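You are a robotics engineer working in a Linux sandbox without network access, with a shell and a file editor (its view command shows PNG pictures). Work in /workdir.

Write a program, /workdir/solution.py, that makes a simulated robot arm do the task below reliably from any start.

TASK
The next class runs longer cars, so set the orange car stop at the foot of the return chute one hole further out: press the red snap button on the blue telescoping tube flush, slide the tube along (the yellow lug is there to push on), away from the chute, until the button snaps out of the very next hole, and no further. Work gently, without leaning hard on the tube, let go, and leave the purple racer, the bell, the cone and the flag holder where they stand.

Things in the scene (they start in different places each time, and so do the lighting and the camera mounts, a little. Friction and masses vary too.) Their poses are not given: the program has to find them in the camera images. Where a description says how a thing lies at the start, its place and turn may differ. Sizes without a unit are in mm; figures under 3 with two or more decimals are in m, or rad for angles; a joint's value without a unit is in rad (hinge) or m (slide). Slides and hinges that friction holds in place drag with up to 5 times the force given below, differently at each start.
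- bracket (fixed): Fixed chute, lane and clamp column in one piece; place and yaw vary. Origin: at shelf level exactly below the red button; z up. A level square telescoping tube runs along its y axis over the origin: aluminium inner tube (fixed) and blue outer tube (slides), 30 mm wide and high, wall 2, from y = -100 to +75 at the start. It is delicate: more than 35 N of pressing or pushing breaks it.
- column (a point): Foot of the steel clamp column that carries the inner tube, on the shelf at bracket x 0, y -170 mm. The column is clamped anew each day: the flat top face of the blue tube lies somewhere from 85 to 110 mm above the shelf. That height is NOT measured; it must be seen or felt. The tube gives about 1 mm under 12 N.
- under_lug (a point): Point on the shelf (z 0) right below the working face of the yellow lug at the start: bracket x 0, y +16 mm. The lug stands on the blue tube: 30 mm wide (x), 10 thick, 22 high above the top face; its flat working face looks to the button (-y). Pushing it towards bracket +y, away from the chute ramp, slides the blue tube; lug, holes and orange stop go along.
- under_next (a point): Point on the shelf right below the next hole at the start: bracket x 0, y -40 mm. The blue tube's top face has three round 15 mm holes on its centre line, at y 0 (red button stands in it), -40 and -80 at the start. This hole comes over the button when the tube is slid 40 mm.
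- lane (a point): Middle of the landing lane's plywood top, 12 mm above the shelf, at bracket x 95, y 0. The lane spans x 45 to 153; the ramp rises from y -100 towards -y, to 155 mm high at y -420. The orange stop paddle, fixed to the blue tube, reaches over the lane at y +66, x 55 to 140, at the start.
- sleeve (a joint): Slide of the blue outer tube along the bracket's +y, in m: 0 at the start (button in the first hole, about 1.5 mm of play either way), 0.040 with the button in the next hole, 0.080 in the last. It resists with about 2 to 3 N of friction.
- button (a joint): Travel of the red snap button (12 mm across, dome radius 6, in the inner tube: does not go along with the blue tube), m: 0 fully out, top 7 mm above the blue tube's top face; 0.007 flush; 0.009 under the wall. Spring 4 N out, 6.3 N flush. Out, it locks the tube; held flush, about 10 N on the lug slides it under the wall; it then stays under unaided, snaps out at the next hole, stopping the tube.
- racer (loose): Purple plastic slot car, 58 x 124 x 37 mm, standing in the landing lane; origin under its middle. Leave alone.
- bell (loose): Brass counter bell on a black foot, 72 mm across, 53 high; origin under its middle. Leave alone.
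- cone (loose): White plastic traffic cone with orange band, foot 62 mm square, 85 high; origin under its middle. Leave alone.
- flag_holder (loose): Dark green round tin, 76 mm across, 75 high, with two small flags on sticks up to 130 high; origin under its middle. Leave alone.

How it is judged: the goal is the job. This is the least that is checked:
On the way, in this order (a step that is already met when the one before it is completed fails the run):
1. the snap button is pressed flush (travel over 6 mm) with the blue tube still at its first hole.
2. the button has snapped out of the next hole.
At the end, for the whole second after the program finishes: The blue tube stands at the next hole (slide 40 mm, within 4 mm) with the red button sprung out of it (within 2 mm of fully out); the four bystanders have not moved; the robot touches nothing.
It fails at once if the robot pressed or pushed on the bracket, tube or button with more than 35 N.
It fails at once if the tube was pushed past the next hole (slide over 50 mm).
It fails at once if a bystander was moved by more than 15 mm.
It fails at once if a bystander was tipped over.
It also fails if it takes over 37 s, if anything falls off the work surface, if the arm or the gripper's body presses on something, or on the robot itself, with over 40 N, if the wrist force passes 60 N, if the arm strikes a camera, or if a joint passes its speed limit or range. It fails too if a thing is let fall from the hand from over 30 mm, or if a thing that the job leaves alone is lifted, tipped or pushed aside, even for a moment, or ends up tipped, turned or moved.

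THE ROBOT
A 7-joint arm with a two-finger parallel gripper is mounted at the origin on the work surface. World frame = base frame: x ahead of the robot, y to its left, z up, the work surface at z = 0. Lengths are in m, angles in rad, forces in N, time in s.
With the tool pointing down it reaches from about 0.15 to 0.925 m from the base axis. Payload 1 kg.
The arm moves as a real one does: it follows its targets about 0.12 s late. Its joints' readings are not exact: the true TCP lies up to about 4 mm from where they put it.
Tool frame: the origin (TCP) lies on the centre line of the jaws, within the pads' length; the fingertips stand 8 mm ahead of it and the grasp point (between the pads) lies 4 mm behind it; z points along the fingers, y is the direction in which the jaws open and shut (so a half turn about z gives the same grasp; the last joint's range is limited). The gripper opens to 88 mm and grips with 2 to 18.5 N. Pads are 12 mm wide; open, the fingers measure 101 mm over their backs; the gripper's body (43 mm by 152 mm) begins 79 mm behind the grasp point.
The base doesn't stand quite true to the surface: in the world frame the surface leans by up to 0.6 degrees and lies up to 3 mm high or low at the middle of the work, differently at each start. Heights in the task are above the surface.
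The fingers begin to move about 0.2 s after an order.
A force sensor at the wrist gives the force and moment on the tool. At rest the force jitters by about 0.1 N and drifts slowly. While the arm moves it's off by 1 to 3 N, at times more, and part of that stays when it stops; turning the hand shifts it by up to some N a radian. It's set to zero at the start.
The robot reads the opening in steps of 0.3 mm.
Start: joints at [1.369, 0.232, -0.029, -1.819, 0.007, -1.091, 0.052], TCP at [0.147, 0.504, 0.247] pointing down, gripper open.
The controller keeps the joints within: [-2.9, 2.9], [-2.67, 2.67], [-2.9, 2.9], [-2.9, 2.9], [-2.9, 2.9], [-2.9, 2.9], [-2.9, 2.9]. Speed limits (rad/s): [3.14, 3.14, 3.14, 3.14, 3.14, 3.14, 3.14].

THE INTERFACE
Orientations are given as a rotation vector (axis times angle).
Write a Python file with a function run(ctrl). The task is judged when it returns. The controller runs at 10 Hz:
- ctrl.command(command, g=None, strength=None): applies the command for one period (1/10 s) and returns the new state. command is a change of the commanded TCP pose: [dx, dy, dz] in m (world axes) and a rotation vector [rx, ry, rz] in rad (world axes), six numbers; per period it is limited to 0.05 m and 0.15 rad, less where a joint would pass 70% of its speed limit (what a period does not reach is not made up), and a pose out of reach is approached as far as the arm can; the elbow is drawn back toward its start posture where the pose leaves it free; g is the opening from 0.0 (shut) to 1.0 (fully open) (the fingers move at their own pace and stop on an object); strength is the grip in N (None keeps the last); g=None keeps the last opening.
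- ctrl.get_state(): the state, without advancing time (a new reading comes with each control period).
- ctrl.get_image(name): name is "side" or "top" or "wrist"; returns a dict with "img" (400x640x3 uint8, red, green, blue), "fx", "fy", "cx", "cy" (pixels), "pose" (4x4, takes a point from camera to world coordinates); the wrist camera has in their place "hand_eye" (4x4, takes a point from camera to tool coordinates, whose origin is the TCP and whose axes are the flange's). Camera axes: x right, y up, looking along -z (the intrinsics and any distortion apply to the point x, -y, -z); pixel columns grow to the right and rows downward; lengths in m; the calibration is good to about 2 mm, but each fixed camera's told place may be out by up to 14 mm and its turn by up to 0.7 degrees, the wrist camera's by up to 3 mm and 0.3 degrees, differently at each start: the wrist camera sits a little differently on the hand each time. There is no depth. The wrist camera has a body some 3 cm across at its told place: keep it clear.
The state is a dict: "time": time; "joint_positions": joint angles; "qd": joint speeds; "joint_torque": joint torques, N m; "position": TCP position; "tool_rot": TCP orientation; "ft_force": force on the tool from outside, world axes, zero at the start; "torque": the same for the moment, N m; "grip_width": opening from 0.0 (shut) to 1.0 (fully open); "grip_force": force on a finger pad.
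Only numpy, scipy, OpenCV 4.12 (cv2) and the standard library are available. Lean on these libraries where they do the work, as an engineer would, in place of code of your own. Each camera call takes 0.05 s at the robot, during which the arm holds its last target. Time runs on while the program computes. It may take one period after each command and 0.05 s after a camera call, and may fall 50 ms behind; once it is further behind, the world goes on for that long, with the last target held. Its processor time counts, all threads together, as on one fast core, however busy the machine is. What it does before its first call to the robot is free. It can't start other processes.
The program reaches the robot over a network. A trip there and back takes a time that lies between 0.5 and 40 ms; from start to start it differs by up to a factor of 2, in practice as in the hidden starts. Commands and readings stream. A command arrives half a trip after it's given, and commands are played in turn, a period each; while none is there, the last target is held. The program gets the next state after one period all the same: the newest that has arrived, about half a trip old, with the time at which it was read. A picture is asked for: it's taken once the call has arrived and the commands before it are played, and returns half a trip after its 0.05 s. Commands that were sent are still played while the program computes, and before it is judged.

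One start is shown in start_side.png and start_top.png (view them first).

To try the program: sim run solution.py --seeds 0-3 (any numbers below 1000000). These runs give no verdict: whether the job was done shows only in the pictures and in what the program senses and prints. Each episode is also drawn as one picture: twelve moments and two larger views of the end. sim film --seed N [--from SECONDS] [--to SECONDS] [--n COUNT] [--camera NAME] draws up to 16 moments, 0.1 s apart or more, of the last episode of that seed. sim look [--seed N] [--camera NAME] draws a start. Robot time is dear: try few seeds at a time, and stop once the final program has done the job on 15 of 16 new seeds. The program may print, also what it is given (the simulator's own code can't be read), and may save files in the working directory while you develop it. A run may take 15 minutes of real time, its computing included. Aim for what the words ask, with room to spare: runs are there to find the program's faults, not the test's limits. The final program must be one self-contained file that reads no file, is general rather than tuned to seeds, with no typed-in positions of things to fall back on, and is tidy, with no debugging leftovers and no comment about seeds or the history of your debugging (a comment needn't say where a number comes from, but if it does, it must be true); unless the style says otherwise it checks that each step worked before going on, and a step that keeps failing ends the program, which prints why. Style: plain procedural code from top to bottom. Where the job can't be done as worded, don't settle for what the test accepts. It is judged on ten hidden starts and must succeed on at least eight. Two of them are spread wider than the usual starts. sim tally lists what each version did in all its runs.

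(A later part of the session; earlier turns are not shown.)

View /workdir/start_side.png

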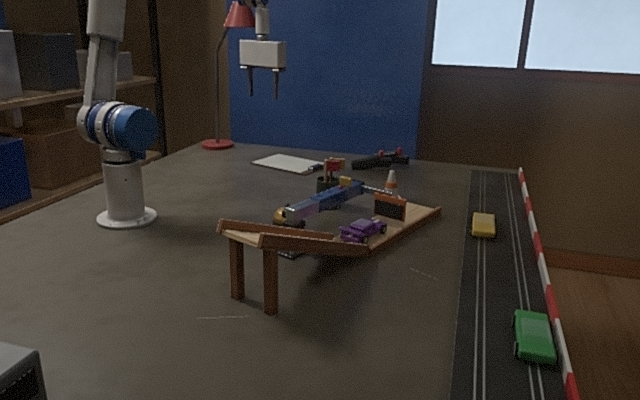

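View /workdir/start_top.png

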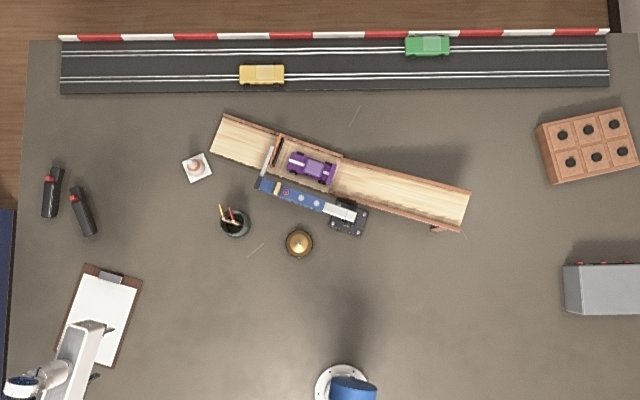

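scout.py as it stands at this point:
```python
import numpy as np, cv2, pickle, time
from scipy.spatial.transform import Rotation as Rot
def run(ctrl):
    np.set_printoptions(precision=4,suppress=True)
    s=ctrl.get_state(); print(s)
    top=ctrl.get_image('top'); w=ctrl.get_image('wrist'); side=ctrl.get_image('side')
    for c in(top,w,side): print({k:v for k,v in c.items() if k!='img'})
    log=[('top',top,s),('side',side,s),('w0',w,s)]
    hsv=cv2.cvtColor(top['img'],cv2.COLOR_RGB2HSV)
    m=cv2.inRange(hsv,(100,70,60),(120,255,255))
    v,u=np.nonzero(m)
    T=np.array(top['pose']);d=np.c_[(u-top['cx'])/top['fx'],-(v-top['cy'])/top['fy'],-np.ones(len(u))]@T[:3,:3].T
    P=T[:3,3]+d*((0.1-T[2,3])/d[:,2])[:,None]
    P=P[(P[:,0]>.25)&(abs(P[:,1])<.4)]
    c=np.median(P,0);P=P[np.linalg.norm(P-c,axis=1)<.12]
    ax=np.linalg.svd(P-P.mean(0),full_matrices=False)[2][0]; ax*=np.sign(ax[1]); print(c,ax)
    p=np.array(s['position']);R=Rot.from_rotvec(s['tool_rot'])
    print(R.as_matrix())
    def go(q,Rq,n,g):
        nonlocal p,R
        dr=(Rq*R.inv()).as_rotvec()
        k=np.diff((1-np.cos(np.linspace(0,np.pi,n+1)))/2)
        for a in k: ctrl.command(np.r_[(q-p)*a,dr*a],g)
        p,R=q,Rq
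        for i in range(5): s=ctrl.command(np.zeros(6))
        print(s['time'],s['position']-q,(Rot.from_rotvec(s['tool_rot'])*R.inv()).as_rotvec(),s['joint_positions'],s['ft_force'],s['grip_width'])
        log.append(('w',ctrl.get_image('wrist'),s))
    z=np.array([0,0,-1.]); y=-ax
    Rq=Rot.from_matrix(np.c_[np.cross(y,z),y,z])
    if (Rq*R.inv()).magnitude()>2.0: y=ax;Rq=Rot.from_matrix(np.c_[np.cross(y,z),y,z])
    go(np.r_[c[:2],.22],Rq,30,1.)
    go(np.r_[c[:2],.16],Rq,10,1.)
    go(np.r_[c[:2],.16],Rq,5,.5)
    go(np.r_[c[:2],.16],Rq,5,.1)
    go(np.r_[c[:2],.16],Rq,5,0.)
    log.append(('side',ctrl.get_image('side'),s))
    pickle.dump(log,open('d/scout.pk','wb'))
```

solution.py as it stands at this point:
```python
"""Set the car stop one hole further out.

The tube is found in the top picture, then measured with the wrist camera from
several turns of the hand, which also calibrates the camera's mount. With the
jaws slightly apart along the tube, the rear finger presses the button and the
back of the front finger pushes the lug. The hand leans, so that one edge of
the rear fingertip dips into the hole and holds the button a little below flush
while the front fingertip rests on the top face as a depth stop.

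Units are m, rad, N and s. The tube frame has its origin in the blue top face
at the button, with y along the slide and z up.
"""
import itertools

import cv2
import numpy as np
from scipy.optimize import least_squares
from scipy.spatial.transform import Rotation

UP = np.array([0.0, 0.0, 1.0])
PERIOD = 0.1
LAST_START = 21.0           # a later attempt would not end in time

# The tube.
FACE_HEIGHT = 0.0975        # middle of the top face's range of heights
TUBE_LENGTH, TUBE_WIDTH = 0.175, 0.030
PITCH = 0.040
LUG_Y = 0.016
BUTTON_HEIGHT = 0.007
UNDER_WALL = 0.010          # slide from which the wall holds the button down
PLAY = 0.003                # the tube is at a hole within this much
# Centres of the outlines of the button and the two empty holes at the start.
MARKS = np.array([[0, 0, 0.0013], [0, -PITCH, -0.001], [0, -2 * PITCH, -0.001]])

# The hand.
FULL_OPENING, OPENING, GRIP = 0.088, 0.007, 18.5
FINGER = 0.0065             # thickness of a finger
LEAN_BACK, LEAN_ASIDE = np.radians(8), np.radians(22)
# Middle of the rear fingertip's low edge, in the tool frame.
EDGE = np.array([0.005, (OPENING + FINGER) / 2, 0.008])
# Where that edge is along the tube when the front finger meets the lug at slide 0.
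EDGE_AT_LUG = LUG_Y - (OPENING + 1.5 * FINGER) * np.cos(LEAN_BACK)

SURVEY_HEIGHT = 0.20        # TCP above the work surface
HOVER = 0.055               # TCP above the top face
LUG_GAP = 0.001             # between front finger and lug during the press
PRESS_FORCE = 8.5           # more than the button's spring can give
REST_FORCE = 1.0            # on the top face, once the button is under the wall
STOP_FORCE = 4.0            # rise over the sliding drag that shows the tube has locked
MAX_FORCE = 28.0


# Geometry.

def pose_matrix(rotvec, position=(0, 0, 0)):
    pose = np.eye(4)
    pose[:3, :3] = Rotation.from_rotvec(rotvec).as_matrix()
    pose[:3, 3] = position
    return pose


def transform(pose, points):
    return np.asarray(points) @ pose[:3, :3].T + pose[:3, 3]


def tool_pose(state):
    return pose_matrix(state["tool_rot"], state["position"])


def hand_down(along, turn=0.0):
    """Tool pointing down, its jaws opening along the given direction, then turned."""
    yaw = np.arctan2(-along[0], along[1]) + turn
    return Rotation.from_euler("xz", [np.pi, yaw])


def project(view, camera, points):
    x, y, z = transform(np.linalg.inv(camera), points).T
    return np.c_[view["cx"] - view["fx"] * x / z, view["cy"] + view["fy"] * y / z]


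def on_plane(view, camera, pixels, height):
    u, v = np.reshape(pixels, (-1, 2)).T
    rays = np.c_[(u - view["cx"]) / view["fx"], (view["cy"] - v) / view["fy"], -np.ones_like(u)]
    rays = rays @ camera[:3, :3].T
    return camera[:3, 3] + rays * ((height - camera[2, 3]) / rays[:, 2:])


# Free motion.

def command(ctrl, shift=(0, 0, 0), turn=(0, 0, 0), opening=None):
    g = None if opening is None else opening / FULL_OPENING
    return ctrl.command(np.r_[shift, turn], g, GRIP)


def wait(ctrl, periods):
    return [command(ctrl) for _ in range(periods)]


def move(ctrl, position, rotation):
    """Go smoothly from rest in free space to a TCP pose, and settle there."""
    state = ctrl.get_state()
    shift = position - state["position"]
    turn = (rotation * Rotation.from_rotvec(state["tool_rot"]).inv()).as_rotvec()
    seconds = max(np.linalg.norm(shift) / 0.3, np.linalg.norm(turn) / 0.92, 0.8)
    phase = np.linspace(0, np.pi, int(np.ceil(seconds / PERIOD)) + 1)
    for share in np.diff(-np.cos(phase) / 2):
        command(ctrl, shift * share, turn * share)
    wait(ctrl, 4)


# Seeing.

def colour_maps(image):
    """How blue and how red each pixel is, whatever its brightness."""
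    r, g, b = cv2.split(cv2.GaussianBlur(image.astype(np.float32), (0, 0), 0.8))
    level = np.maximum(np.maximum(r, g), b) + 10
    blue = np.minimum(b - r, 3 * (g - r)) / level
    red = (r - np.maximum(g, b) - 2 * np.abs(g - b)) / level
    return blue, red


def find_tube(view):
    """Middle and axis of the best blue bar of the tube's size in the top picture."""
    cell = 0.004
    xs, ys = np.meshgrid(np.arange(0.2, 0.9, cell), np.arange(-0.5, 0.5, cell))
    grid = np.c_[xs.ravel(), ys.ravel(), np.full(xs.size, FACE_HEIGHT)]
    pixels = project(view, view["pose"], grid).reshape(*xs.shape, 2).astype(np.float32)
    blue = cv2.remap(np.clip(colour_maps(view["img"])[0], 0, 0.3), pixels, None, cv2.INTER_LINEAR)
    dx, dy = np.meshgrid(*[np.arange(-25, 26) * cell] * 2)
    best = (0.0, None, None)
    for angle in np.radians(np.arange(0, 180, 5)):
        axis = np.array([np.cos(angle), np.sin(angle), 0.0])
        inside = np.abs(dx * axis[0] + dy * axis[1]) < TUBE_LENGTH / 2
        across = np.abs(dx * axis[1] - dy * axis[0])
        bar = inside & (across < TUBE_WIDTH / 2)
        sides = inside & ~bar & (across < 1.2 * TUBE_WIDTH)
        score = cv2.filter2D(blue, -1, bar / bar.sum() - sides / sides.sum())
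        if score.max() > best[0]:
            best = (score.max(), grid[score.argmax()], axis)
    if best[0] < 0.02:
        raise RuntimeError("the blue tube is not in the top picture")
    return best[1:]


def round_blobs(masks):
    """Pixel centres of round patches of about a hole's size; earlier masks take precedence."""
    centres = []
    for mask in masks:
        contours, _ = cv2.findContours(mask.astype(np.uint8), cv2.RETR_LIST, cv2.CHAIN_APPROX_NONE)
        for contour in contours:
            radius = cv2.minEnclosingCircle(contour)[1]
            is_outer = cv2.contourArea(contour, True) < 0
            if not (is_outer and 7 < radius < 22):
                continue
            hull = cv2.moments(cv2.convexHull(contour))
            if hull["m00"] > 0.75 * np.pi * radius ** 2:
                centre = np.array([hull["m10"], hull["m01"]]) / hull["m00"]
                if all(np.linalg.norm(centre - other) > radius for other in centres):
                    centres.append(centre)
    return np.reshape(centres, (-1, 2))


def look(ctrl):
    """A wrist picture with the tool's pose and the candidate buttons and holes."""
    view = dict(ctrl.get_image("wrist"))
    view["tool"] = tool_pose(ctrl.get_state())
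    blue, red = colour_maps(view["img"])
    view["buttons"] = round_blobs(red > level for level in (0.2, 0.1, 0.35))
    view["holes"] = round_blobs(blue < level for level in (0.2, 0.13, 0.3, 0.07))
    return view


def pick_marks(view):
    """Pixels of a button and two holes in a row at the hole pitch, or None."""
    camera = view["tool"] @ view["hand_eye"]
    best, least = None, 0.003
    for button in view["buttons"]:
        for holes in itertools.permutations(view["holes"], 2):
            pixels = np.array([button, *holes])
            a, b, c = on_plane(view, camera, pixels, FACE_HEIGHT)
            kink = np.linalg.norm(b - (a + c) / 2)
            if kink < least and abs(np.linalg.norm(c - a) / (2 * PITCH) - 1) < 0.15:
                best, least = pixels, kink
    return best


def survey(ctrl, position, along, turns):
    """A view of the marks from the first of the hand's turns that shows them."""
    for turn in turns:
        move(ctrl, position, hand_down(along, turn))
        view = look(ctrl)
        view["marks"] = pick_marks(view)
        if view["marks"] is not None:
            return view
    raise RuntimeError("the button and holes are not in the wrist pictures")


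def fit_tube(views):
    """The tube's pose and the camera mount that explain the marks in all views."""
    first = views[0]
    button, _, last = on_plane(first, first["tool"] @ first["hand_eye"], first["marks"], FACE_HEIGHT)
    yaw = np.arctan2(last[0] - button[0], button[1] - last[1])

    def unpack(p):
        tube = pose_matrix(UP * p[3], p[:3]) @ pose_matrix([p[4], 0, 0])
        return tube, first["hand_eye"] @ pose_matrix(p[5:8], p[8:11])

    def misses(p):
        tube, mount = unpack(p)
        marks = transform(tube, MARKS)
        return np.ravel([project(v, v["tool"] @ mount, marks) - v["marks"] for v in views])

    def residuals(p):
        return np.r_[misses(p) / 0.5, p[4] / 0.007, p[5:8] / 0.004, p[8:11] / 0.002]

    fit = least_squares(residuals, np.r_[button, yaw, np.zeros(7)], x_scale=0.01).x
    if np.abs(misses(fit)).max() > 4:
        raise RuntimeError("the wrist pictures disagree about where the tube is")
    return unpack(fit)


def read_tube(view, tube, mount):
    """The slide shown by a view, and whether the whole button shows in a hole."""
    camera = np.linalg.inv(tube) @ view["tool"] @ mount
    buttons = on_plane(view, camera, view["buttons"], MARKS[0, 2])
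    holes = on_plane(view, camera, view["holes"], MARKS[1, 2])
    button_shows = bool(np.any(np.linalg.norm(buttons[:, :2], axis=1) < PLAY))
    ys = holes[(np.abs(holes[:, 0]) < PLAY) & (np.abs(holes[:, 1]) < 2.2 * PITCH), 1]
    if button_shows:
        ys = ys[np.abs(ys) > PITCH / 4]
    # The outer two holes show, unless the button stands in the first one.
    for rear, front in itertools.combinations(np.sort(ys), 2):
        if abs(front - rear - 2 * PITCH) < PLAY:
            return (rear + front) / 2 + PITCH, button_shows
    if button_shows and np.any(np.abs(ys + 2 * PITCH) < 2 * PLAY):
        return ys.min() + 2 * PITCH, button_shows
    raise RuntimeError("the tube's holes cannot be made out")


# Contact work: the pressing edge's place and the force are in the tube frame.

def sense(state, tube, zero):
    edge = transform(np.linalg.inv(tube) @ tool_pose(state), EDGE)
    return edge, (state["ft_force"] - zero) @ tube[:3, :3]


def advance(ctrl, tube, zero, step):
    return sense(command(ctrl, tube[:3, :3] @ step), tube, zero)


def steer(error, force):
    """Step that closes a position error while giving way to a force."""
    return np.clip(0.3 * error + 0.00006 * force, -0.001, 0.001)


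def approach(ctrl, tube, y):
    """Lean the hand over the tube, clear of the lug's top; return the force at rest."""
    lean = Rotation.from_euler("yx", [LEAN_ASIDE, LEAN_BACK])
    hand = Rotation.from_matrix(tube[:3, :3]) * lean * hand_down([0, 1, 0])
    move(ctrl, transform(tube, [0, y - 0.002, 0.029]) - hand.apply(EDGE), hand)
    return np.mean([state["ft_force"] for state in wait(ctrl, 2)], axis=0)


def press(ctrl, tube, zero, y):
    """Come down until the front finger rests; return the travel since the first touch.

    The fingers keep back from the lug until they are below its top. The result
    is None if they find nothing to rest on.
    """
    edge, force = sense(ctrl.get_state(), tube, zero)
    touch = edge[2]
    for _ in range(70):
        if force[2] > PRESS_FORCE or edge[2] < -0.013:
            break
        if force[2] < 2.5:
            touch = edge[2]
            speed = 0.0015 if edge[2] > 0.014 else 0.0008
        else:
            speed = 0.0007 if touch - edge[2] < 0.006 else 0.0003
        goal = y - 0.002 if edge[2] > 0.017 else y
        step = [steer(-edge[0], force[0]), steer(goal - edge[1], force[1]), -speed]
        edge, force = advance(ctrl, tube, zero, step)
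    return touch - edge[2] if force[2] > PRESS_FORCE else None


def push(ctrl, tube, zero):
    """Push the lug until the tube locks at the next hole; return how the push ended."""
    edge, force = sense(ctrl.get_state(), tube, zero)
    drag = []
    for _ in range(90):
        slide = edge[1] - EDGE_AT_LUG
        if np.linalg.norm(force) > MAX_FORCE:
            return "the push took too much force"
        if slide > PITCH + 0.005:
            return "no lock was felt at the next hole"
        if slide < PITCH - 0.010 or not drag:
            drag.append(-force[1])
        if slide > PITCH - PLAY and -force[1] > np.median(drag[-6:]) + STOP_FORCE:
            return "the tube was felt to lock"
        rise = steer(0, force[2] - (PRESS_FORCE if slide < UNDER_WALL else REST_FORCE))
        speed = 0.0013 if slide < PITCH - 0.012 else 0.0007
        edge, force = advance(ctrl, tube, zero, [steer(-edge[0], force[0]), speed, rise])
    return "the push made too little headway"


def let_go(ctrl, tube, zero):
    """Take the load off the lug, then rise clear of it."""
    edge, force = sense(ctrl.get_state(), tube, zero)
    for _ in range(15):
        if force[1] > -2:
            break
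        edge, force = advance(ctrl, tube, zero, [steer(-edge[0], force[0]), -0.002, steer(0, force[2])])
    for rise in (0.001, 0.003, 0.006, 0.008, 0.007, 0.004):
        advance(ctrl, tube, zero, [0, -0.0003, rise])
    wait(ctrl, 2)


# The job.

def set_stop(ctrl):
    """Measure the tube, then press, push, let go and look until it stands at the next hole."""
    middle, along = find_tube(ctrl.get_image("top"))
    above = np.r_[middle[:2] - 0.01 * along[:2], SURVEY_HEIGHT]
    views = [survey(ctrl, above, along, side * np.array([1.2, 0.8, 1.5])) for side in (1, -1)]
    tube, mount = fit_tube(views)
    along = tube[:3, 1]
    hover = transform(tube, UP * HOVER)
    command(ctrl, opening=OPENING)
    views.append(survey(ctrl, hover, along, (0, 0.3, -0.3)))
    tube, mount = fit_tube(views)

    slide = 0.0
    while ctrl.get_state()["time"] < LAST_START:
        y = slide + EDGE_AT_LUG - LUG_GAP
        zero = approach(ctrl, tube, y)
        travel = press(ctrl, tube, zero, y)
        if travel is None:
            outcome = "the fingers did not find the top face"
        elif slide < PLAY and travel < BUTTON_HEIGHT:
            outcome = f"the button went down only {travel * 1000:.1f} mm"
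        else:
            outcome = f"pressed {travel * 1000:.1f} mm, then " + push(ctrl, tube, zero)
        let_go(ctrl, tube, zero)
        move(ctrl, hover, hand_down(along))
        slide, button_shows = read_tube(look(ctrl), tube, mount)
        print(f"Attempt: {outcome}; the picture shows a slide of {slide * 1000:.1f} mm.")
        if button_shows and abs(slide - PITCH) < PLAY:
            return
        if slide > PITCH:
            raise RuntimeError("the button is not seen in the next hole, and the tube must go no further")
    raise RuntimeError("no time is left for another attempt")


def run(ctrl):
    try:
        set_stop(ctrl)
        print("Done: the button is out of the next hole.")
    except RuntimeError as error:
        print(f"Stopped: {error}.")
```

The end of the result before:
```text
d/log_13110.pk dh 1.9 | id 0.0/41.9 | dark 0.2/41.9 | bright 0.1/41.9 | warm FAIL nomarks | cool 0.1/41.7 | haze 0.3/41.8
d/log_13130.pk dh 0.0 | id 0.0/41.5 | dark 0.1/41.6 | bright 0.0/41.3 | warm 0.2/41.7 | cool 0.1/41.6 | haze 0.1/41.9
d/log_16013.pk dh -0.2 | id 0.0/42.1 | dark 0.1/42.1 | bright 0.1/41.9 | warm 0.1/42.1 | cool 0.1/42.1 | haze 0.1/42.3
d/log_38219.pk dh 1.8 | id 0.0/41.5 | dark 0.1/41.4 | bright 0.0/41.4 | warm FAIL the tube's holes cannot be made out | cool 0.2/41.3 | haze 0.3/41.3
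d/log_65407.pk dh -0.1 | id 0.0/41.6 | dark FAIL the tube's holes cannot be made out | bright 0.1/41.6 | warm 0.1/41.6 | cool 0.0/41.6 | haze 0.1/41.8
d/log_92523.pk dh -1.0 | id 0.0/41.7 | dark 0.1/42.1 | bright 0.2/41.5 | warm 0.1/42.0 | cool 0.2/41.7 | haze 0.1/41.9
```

```bash
cd /workdir; python3 - <<'E'
s=open('solution.py').read()
def rep(a,b):
    global s
    assert a in s,a
    s=s.replace(a,b)
a=s.index("def colour_maps");b=s.index("def find_tube")
s=s[:a]+'''def channels(image):
    """Smoothed red, green and blue, each as a share of the pixel's brightness."""
    smooth = cv2.GaussianBlur(image.astype(np.float32), (0, 0), 0.8)
    r, g, b = cv2.split(smooth)
    level = np.maximum(np.maximum(r, g), b) + 10
    return r / level, g / level, b / level


'''+s[b:]
rep('''    blue = cv2.remap(np.clip(colour_maps(view["img"])[0], 0, 0.3), pixels, None, cv2.INTER_LINEAR)
''','''    image = cv2.remap(view["img"], pixels, None, cv2.INTER_LINEAR, borderMode=cv2.BORDER_REPLICATE)
    # White balance on the work surface; the green term rules out purple.
    r, g, b = channels(image * (110 / np.median(image, axis=(0, 1))))
    blue = np.clip(np.minimum(b - r, 3 * (g - r)), 0, 0.3)
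''')
rep('''    blue, red = colour_maps(view["img"])
''','''    r, g, b = channels(view["img"])
    blue, red = b - r, r - np.maximum(g, b) - 2 * np.abs(g - b)
''')
rep("(0.2, 0.13, 0.3, 0.07)","(0.2, 0.27, 0.13, 0.34, 0.06, 0.0)")
open('solution.py','w').write(s)
E
cat > stress.py <<'E'
import cv2,numpy as np,pickle,glob,time,solution as S
rng=np.random.default_rng(0)
def alt(im,f): return np.clip(f(im.astype(float)),0,255).astype(np.uint8)
def view(l,f):
    class C:
        get_image=lambda a,b:dict(l[1],img=alt(l[1]['img'],f))
        get_state=lambda a:l[2]
    v=S.look(C());v['marks']=S.pick_marks(v);return v
F={'id':lambda a:a,'dark':lambda a:a*.35+rng.normal(0,3,a.shape),'bright':lambda a:a*1.6,'warm':lambda a:a*[1.12,1,.85],'cool':lambda a:a*[.87,1,1.13],'haze':lambda a:a*.55+100}
for p in sorted(glob.glob('d/log_*')):
    W=[l for l in pickle.load(open(p,'rb')) if l[0]=='wrist'];o=[]
    for k,f in F.items():
        try:
            V=[view(l,f) for l in W[:3]]
            assert all(v['marks'] is not None for v in V),'nomarks'
            t,m=S.fit_tube(V)
            if k=='id':t0=t;o.append(str(t[:3,3].round(4))+str([len(v['holes']) for v in V]))
            s,b=S.read_tube(view(W[-1],f),t,m)
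            o.append('%s %.1f/%.1f%s'%(k,np.linalg.norm((t-t0)[:2,3])*1e3,s*1e3,'' if b else '!'))
        except Exception as e:o.append(f'{k} FAIL {e}')
    print(p,' | '.join(o))
T={};exec(open('solution.py').read().replace("return best[1:]","return best"),T)
v=dict(pickle.load(open('d/scout.pk','rb'))[0][1]);R={k:[] for k in F}
for fn in open('looks.txt').read().split():
    im=cv2.imread(fn)[:,:,::-1]
    for k,f in F.items():
        sc,c,a=T['find_tube'](dict(v,img=alt(im,f)))
        if k=='id':c0,a0=c,a
        R[k].append([sc,np.linalg.norm(c-c0),np.degrees(np.arccos(min(1,a@a0))),*c[:2]])
for k in R:a=np.array(R[k]);print(k,a.min(0).round(3),a.max(0).round(3))
E
python3 stress.py
```

```text
d/log_13110.pk [0.5984 0.0048 0.1024][3, 3, 3] | id 0.0/41.9 | dark 0.1/41.9 | bright 0.1/41.9 | warm 0.2/41.8 | cool 0.1/41.7 | haze 0.3/41.8
d/log_13130.pk [0.5005 0.0581 0.1113][3, 3, 3] | id 0.0/41.5 | dark 0.0/41.5 | bright 0.0/41.3 | warm 0.2/41.7 | cool 0.0/41.5 | haze 0.1/41.9
d/log_16013.pk [0.4809 0.1326 0.0877][3, 3, 3] | id 0.0/42.1 | dark 0.0/42.1 | bright 0.1/41.9 | warm 0.1/42.1 | cool 0.1/42.0 | haze 0.1/42.3
d/log_38219.pk [0.5953 0.0745 0.0952][3, 3, 3] | id 0.0/41.5 | dark 0.1/41.4 | bright 0.0/41.4 | warm 0.1/41.6 | cool 0.2/41.3 | haze 0.4/41.3
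d/log_65407.pk [0.5558 0.0553 0.1015][3, 4, 4] | id 0.0/41.6 | dark 0.0/41.8 | bright 0.1/41.6 | warm 0.0/41.7 | cool 0.1/41.6 | haze 0.2/41.8
d/log_92523.pk [ 0.4685 -0.0099  0.0887][3, 3, 3] | id 0.0/41.7 | dark 0.0/41.7 | bright 0.2/41.5 | warm 0.1/42.0 | cool 0.2/41.7 | haze 0.1/41.9
id [ 0.144  0.     0.     0.456 -0.164] [0.185 0.    0.    0.616 0.12 ]
dark [ 0.135  0.     0.     0.456 -0.164] [0.181 0.009 5.    0.616 0.116]
bright [ 0.147  0.     0.     0.456 -0.164] [0.189 0.006 0.    0.616 0.12 ]
warm [ 0.156  0.     0.     0.456 -0.228] [0.196 0.082 5.    0.624 0.116]
cool [ 0.135  0.     0.     0.456 -0.164] [0.184 0.009 0.    0.616 0.124]
haze [ 0.063  0.     0.     0.456 -0.164] [0.099 0.006 0.    0.616 0.124]
```

```bash
cd /workdir; python3 - <<'E'
s=open('solution.py').read()
s=s.replace("the green term rules out purple.","the green term rules out purple, the mask glare.")
s=s.replace("3 * (g - r)), 0, 0.3)\n","3 * (g - r)), 0, 0.3) * (image[..., 1] < 215)\n")
open('solution.py','w').write(s)
E
python3 stress.py | tail -6; sim run solution.py --seeds 200-207
```

```text
id [ 0.13   0.     0.     0.456 -0.164] [0.185 0.    0.    0.616 0.124]
dark [ 0.135  0.     0.     0.456 -0.164] [0.181 0.012 5.    0.616 0.116]
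bright [ 0.061  0.     0.     0.456 -0.164] [ 0.168  0.02  15.     0.608  0.124]
warm [ 0.135  0.     0.     0.456 -0.164] [0.185 0.004 0.    0.616 0.124]
cool [ 0.128  0.     0.     0.456 -0.164] [0.184 0.    0.    0.616 0.124]
haze [ 0.058  0.     0.     0.456 -0.164] [0.1   0.006 0.    0.616 0.124]
seed 200: ran (21.58 s, 0.05 s of it while the program computed)
  peaks (forces smoothed over 0.04 s; joint_speed as a share of its limit): {'wrist_N': 14.94, 'joint_speed': 0.42}
  printed:
    Attempt: pressed 9.5 mm, then the tube was felt to lock; the picture shows a slide of 41.7 mm.
    Done: the button is out of the next hole.
seed 201: ran (23.11 s, 0.1 s of it while the program computed)
  peaks (forces smoothed over 0.04 s; joint_speed as a share of its limit): {'wrist_N': 18.04, 'joint_speed': 0.43}
  printed:
    Attempt: pressed 8.6 mm, then the tube was felt to lock; the picture shows a slide of 42.2 mm.
    Done: the button is out of the next hole.
seed 202: ran (22.77 s, 0.15 s of it while the program computed)
  peaks (forces smoothed over 0.04 s; joint_speed as a share of its limit): {'wrist_N': 13.22, 'joint_speed': 0.42}
  printed:
    Attempt: pressed 9.6 mm, then the tube was felt to lock; the picture shows a slide of 41.5 mm.
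    Done: the button is out of the next hole.
seed 203: ran (22.36 s, 0.05 s of it while the program computed)
  peaks (forces smoothed over 0.04 s; joint_speed as a share of its limit): {'wrist_N': 14.0, 'joint_speed': 0.42}
  printed:
    Attempt: pressed 8.5 mm, then the tube was felt to lock; the picture shows a slide of 41.5 mm.
    Done: the button is out of the next hole.
seed 204: ran (21.35 s, 0.05 s of it while the program computed)
  peaks (forces smoothed over 0.04 s; joint_speed as a share of its limit): {'wrist_N': 18.48, 'joint_speed': 0.43}
  printed:
    Attempt: pressed 8.6 mm, then the tube was felt to lock; the picture shows a slide of 41.8 mm.
    Done: the button is out of the next hole.
seed 205: ran (24.6 s)
  peaks (forces smoothed over 0.04 s; joint_speed as a share of its limit): {'wrist_N': 18.98, 'joint_speed': 0.42}
  printed:
    Attempt: pressed 9.3 mm, then the tube was felt to lock; the picture shows a slide of 42.3 mm.
    Done: the button is out of the next hole.
seed 206: ran (23.08 s)
  peaks (forces smoothed over 0.04 s; joint_speed as a share of its limit): {'wrist_N': 17.58, 'joint_speed': 0.42}
  printed:
    Attempt: pressed 8.4 mm, then the tube was felt to lock; the picture shows a slide of 42.1 mm.
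    Done: the button is out of the next hole.
seed 207: ran (22.47 s)
  peaks (forces smoothed over 0.04 s; joint_speed as a share of its limit): {'wrist_N': 20.91, 'joint_speed': 0.42}
  printed:
    Attempt: pressed 9.3 mm, then the tube was felt to lock; the picture shows a slide of 42.0 mm.
    Done: the button is out of the next hole.
seed 200 drawn, picture: /workdir/pics/film_17_200.png
seed 201 drawn, picture: /workdir/pics/film_17_201.png
seed 202 drawn, picture: /workdir/pics/film_17_202.png
seed 203 drawn, picture: /workdir/pics/film_17_203.png
seed 204 drawn, picture: /workdir/pics/film_17_204.png
seed 205 drawn, picture: /workdir/pics/film_17_205.png
seed 206 drawn, picture: /workdir/pics/film_17_206.png
seed 207 drawn, picture: /workdir/pics/film_17_207.png
8 run
```

```bash
cd /workdir; sim run solution.py --seeds 208-215 | grep -v drawn; python3 - <<'E'
import cv2,numpy as np,glob
T=[]
for s in range(200,216):
    im=cv2.imread(glob.glob(f'pics/film_*_{s}.png')[0]);T.append(cv2.resize(im[675:],(600,227),interpolation=cv2.INTER_AREA))
T+= [T[0]*0]*2
cv2.imwrite('m.png',np.vstack([np.hstack(T[i:i+3]) for i in range(0,18,3)]))
E
sim tally
```

View /workdir/m.png

View /workdir/pics/film_17_207.png

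```bash
cd /workdir; sed -n '1,50p;100,135p;225,340p' solution.py
```

```text
seed 208: ran (22.07 s, 0.05 s of it while the program computed)
  peaks (forces smoothed over 0.04 s; joint_speed as a share of its limit): {'wrist_N': 15.69, 'joint_speed': 0.42}
  printed:
    Attempt: pressed 9.3 mm, then the tube was felt to lock; the picture shows a slide of 41.8 mm.
    Done: the button is out of the next hole.
seed 209: ran (22.6 s, 0.11 s of it while the program computed)
  peaks (forces smoothed over 0.04 s; joint_speed as a share of its limit): {'wrist_N': 14.67, 'joint_speed': 0.42}
  printed:
    Attempt: pressed 9.7 mm, then the tube was felt to lock; the picture shows a slide of 41.5 mm.
    Done: the button is out of the next hole.
seed 210: ran (22.43 s, 0.1 s of it while the program computed)
  peaks (forces smoothed over 0.04 s; joint_speed as a share of its limit): {'wrist_N': 15.96, 'joint_speed': 0.42}
  printed:
    Attempt: pressed 8.8 mm, then the tube was felt to lock; the picture shows a slide of 41.7 mm.
    Done: the button is out of the next hole.
seed 211: ran (22.53 s)
  peaks (forces smoothed over 0.04 s; joint_speed as a share of its limit): {'wrist_N': 16.34, 'joint_speed': 0.43}
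  printed:
    Attempt: pressed 9.4 mm, then the tube was felt to lock; the picture shows a slide of 41.8 mm.
    Done: the button is out of the next hole.
seed 212: ran (23.58 s, 0.17 s of it while the program computed)
  peaks (forces smoothed over 0.04 s; joint_speed as a share of its limit): {'wrist_N': 20.11, 'joint_speed': 0.42}
  printed:
    Attempt: pressed 9.3 mm, then the tube was felt to lock; the picture shows a slide of 41.9 mm.
    Done: the button is out of the next hole.
seed 213: ran (22.27 s, 0.05 s of it while the program computed)
  peaks (forces smoothed over 0.04 s; joint_speed as a share of its limit): {'wrist_N': 15.87, 'joint_speed': 0.43}
  printed:
    Attempt: pressed 9.3 mm, then the tube was felt to lock; the picture shows a slide of 41.8 mm.
    Done: the button is out of the next hole.
seed 214: ran (22.27 s, 0.05 s of it while the program computed)
  peaks (forces smoothed over 0.04 s; joint_speed as a share of its limit): {'wrist_N': 17.89, 'joint_speed': 0.44}
  printed:
    Attempt: pressed 9.2 mm, then the tube was felt to lock; the picture shows a slide of 42.4 mm.
    Done: the button is out of the next hole.
seed 215: ran (22.47 s, 0.06 s of it while the program computed)
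  peaks (forces smoothed over 0.04 s; joint_speed as a share of its limit): {'wrist_N': 17.38, 'joint_speed': 0.42}
  printed:
    Attempt: pressed 8.5 mm, then the tube was felt to lock; the picture shows a slide of 41.7 mm.
    Done: the button is out of the next hole.
8 run
version 1, scout.py: 1 runs, on seeds 0; peak wrist force 0 N, highest fall 0 mm, largest shift of a thing to be left alone 0 mm
version 2, dev.py: 1 runs, on seeds 0; peak wrist force 20 N, highest fall 0 mm, largest shift of a thing to be left alone 0 mm
version 3, dev.py: 1 runs, on seeds 0; peak wrist force 15 N, highest fall 0 mm, largest shift of a thing to be left alone 0 mm
version 4, dev.py: 5 runs, on seeds 1-5; peak wrist force 19 N, highest fall 0 mm, largest shift of a thing to be left alone 0 mm
version 5, dev.py: 1 runs, on seeds 5; peak wrist force 19 N, highest fall 0 mm, largest shift of a thing to be left alone 0 mm
version 6, solution.py as it stands: 16 runs, on seeds 200-215; peak wrist force 21 N, highest fall 0 mm, largest shift of a thing to be left alone 0 mm
```

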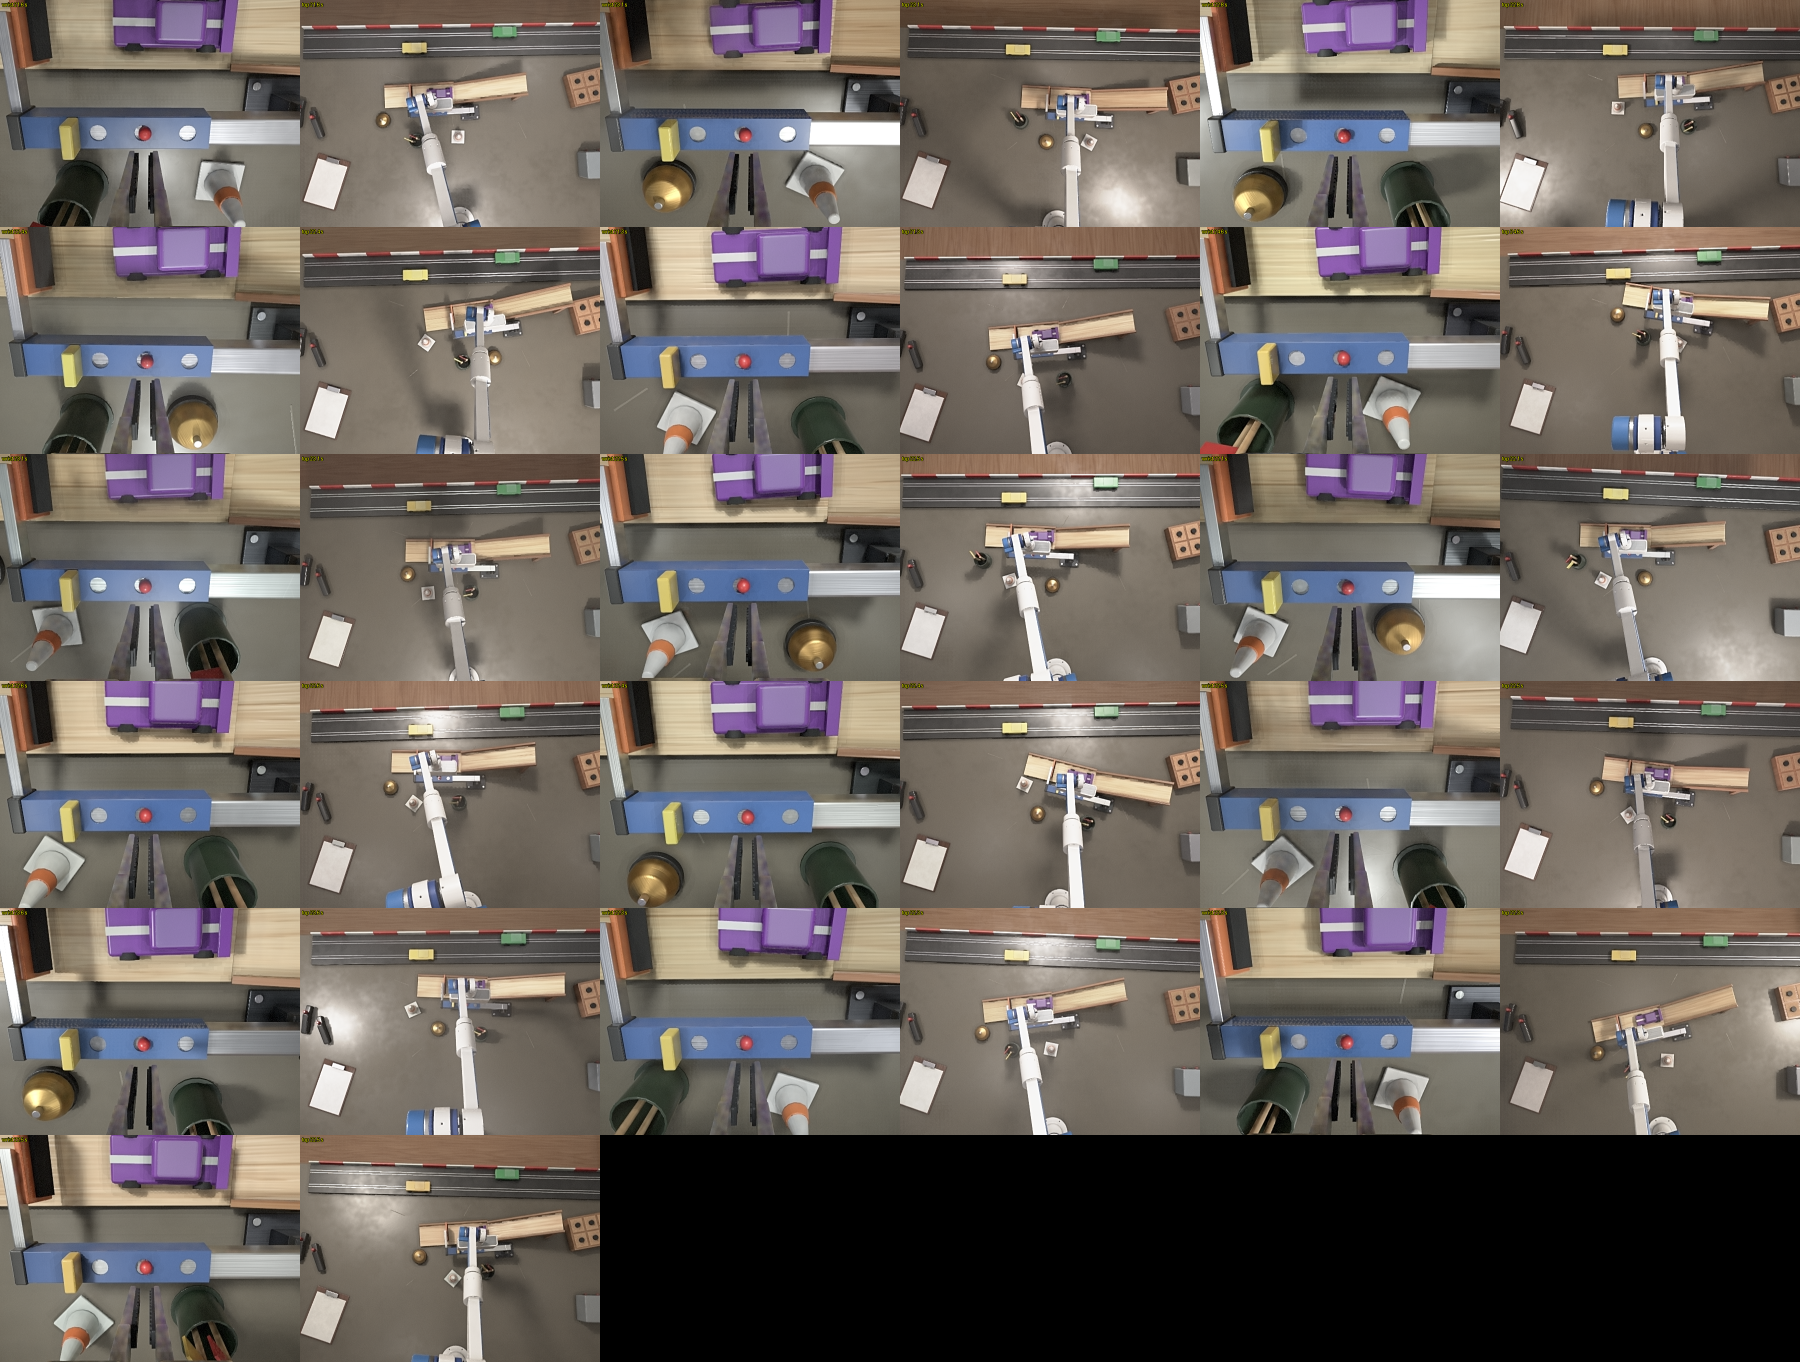

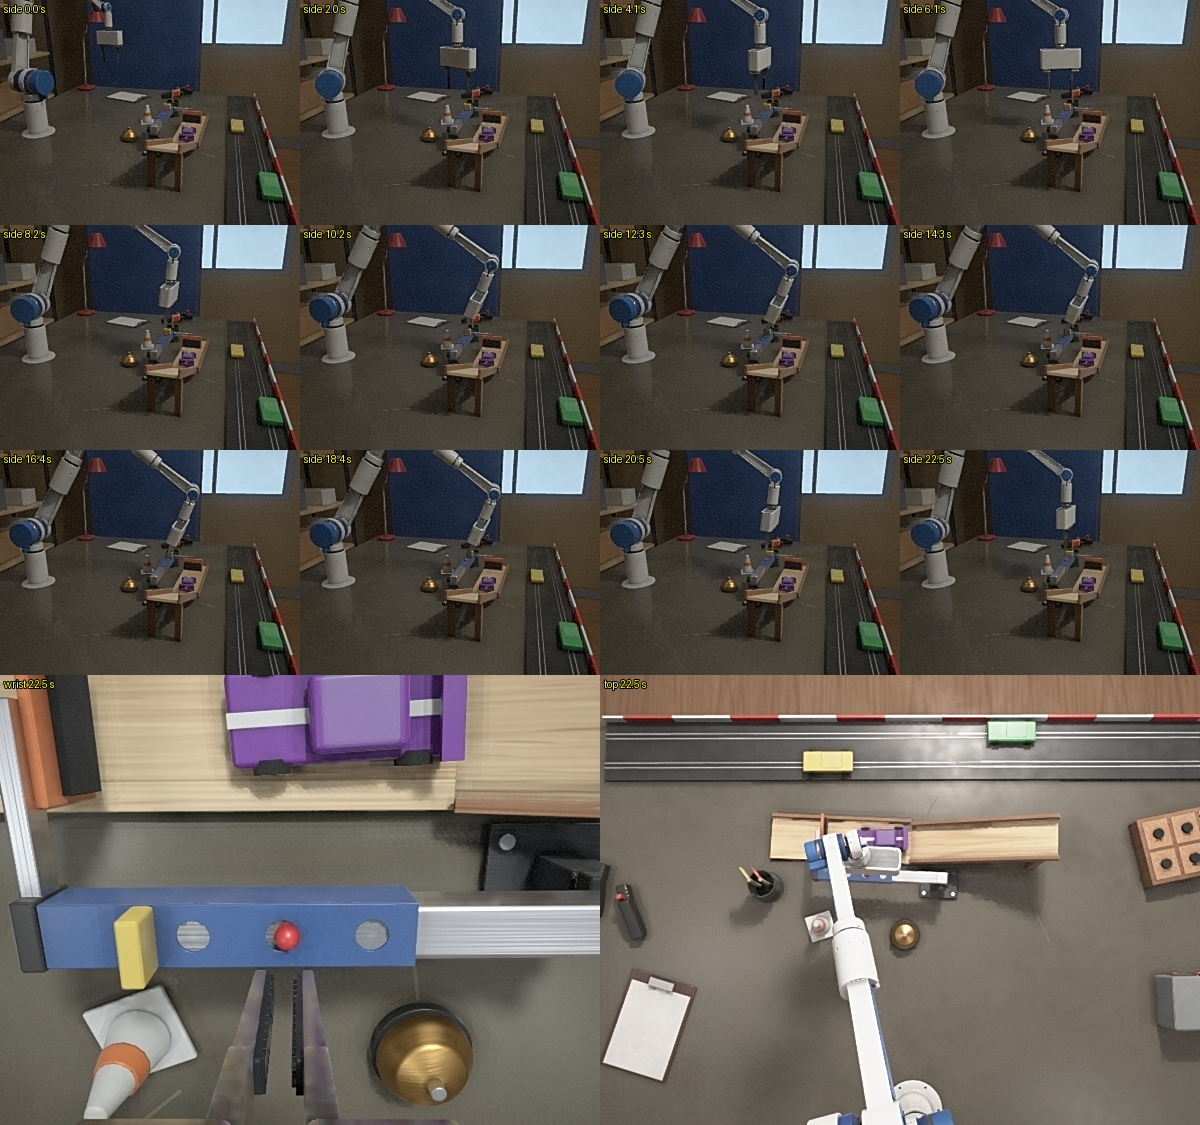

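```text
"""Set the car stop one hole further out.

The tube is found in the top picture, then measured with the wrist camera from
several turns of the hand, which also calibrates the camera's mount. With the
jaws slightly apart along the tube, the rear finger presses the button and the
back of the front finger pushes the lug. The hand leans, so that one edge of
the rear fingertip dips into the hole and holds the button a little below flush
while the front fingertip rests on the top face as a depth stop.

Units are m, rad, N and s. The tube frame has its origin in the blue top face
at the button, with y along the slide and z up.
"""
import itertools

import cv2
import numpy as np
from scipy.optimize import least_squares
from scipy.spatial.transform import Rotation

UP = np.array([0.0, 0.0, 1.0])
PERIOD = 0.1
LAST_START = 21.0           # a later attempt would not end in time

# The tube.
FACE_HEIGHT = 0.0975        # middle of the top face's range of heights
TUBE_LENGTH, TUBE_WIDTH = 0.175, 0.030
PITCH = 0.040
LUG_Y = 0.016
BUTTON_HEIGHT = 0.007
UNDER_WALL = 0.010          # slide from which the wall holds the button down
PLAY = 0.003                # the tube is at a hole within this much
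# Centres of the outlines of the button and the two empty holes at the start.
MARKS = np.array([[0, 0, 0.0013], [0, -PITCH, -0.001], [0, -2 * PITCH, -0.001]])

# The hand.
FULL_OPENING, OPENING, GRIP = 0.088, 0.007, 18.5
FINGER = 0.0065             # thickness of a finger
LEAN_BACK, LEAN_ASIDE = np.radians(8), np.radians(22)
# Middle of the rear fingertip's low edge, in the tool frame.
EDGE = np.array([0.005, (OPENING + FINGER) / 2, 0.008])
# Where that edge is along the tube when the front finger meets the lug at slide 0.
EDGE_AT_LUG = LUG_Y - (OPENING + 1.5 * FINGER) * np.cos(LEAN_BACK)

SURVEY_HEIGHT = 0.20        # TCP above the work surface
HOVER = 0.055               # TCP above the top face
LUG_GAP = 0.001             # between front finger and lug during the press
PRESS_FORCE = 8.5           # more than the button's spring can give
REST_FORCE = 1.0            # on the top face, once the button is under the wall
STOP_FORCE = 4.0            # rise over the sliding drag that shows the tube has locked
MAX_FORCE = 28.0
    """Go smoothly from rest in free space to a TCP pose, and settle there."""
    state = ctrl.get_state()
    shift = position - state["position"]
    turn = (rotation * Rotation.from_rotvec(state["tool_rot"]).inv()).as_rotvec()
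    seconds = max(np.linalg.norm(shift) / 0.3, np.linalg.norm(turn) / 0.92, 0.8)
    phase = np.linspace(0, np.pi, int(np.ceil(seconds / PERIOD)) + 1)
    for share in np.diff(-np.cos(phase) / 2):
        command(ctrl, shift * share, turn * share)
    wait(ctrl, 4)


# Seeing.

def channels(image):
    """Smoothed red, green and blue, each as a share of the pixel's brightness."""
    smooth = cv2.GaussianBlur(image.astype(np.float32), (0, 0), 0.8)
    r, g, b = cv2.split(smooth)
    level = np.maximum(np.maximum(r, g), b) + 10
    return r / level, g / level, b / level


def find_tube(view):
    """Middle and axis of the best blue bar of the tube's size in the top picture."""
    cell = 0.004
    xs, ys = np.meshgrid(np.arange(0.2, 0.9, cell), np.arange(-0.5, 0.5, cell))
    grid = np.c_[xs.ravel(), ys.ravel(), np.full(xs.size, FACE_HEIGHT)]
    pixels = project(view, view["pose"], grid).reshape(*xs.shape, 2).astype(np.float32)
    image = cv2.remap(view["img"], pixels, None, cv2.INTER_LINEAR, borderMode=cv2.BORDER_REPLICATE)
    # White balance on the work surface; the green term rules out purple, the mask glare.
    r, g, b = channels(image * (110 / np.median(image, axis=(0, 1))))
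    blue = np.clip(np.minimum(b - r, 3 * (g - r)), 0, 0.3) * (image[..., 1] < 215)
    dx, dy = np.meshgrid(*[np.arange(-25, 26) * cell] * 2)
    best = (0.0, None, None)
    for angle in np.radians(np.arange(0, 180, 5)):
        axis = np.array([np.cos(angle), np.sin(angle), 0.0])
        inside = np.abs(dx * axis[0] + dy * axis[1]) < TUBE_LENGTH / 2
def read_tube(view, tube, mount):
    """The slide shown by a view, and whether the whole button shows in a hole."""
    camera = np.linalg.inv(tube) @ view["tool"] @ mount
    buttons = on_plane(view, camera, view["buttons"], MARKS[0, 2])
    holes = on_plane(view, camera, view["holes"], MARKS[1, 2])
    button_shows = bool(np.any(np.linalg.norm(buttons[:, :2], axis=1) < PLAY))
    ys = holes[(np.abs(holes[:, 0]) < PLAY) & (np.abs(holes[:, 1]) < 2.2 * PITCH), 1]
    if button_shows:
        ys = ys[np.abs(ys) > PITCH / 4]
    # The outer two holes show, unless the button stands in the first one.
    for rear, front in itertools.combinations(np.sort(ys), 2):
        if abs(front - rear - 2 * PITCH) < PLAY:
            return (rear + front) / 2 + PITCH, button_shows
    if button_shows and np.any(np.abs(ys + 2 * PITCH) < 2 * PLAY):
        return ys.min() + 2 * PITCH, button_shows
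    raise RuntimeError("the tube's holes cannot be made out")


# Contact work: the pressing edge's place and the force are in the tube frame.

def sense(state, tube, zero):
    edge = transform(np.linalg.inv(tube) @ tool_pose(state), EDGE)
    return edge, (state["ft_force"] - zero) @ tube[:3, :3]


def advance(ctrl, tube, zero, step):
    return sense(command(ctrl, tube[:3, :3] @ step), tube, zero)


def steer(error, force):
    """Step that closes a position error while giving way to a force."""
    return np.clip(0.3 * error + 0.00006 * force, -0.001, 0.001)


def approach(ctrl, tube, y):
    """Lean the hand over the tube, clear of the lug's top; return the force at rest."""
    lean = Rotation.from_euler("yx", [LEAN_ASIDE, LEAN_BACK])
    hand = Rotation.from_matrix(tube[:3, :3]) * lean * hand_down([0, 1, 0])
    move(ctrl, transform(tube, [0, y - 0.002, 0.029]) - hand.apply(EDGE), hand)
    return np.mean([state["ft_force"] for state in wait(ctrl, 2)], axis=0)


def press(ctrl, tube, zero, y):
    """Come down until the front finger rests; return the travel since the first touch.

    The fingers keep back from the lug until they are below its top. The result
    is None if they find nothing to rest on.
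    """
    edge, force = sense(ctrl.get_state(), tube, zero)
    touch = edge[2]
    for _ in range(70):
        if force[2] > PRESS_FORCE or edge[2] < -0.013:
            break
        if force[2] < 2.5:
            touch = edge[2]
            speed = 0.0015 if edge[2] > 0.014 else 0.0008
        else:
            speed = 0.0007 if touch - edge[2] < 0.006 else 0.0003
        goal = y - 0.002 if edge[2] > 0.017 else y
        step = [steer(-edge[0], force[0]), steer(goal - edge[1], force[1]), -speed]
        edge, force = advance(ctrl, tube, zero, step)
    return touch - edge[2] if force[2] > PRESS_FORCE else None


def push(ctrl, tube, zero):
    """Push the lug until the tube locks at the next hole; return how the push ended."""
    edge, force = sense(ctrl.get_state(), tube, zero)
    drag = []
    for _ in range(90):
        slide = edge[1] - EDGE_AT_LUG
        if np.linalg.norm(force) > MAX_FORCE:
            return "the push took too much force"
        if slide > PITCH + 0.005:
            return "no lock was felt at the next hole"
        if slide < PITCH - 0.010 or not drag:
            drag.append(-force[1])
        if slide > PITCH - PLAY and -force[1] > np.median(drag[-6:]) + STOP_FORCE:
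            return "the tube was felt to lock"
        rise = steer(0, force[2] - (PRESS_FORCE if slide < UNDER_WALL else REST_FORCE))
        speed = 0.0013 if slide < PITCH - 0.012 else 0.0007
        edge, force = advance(ctrl, tube, zero, [steer(-edge[0], force[0]), speed, rise])
    return "the push made too little headway"


def let_go(ctrl, tube, zero):
    """Take the load off the lug, then rise clear of it."""
    edge, force = sense(ctrl.get_state(), tube, zero)
    for _ in range(15):
        if force[1] > -2:
            break
        edge, force = advance(ctrl, tube, zero, [steer(-edge[0], force[0]), -0.002, steer(0, force[2])])
    for rise in (0.001, 0.003, 0.006, 0.008, 0.007, 0.004):
        advance(ctrl, tube, zero, [0, -0.0003, rise])
    wait(ctrl, 2)


# The job.

def set_stop(ctrl):
    """Measure the tube, then press, push, let go and look until it stands at the next hole."""
    middle, along = find_tube(ctrl.get_image("top"))
    above = np.r_[middle[:2] - 0.01 * along[:2], SURVEY_HEIGHT]
    views = [survey(ctrl, above, along, side * np.array([1.2, 0.8, 1.5])) for side in (1, -1)]
    tube, mount = fit_tube(views)
    along = tube[:3, 1]
    hover = transform(tube, UP * HOVER)
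    command(ctrl, opening=OPENING)
    views.append(survey(ctrl, hover, along, (0, 0.3, -0.3)))
    tube, mount = fit_tube(views)

    slide = 0.0
    while ctrl.get_state()["time"] < LAST_START:
        y = slide + EDGE_AT_LUG - LUG_GAP
        zero = approach(ctrl, tube, y)
        travel = press(ctrl, tube, zero, y)
        if travel is None:
```

```bash
cd /workdir; rm -rf d dev.py scout.py an.py mont.py stress.py wrap.txt looks.txt m.png m2.png __pycache__; ls
```

```text
pics
solution.py
start_side.png
start_top.png
```

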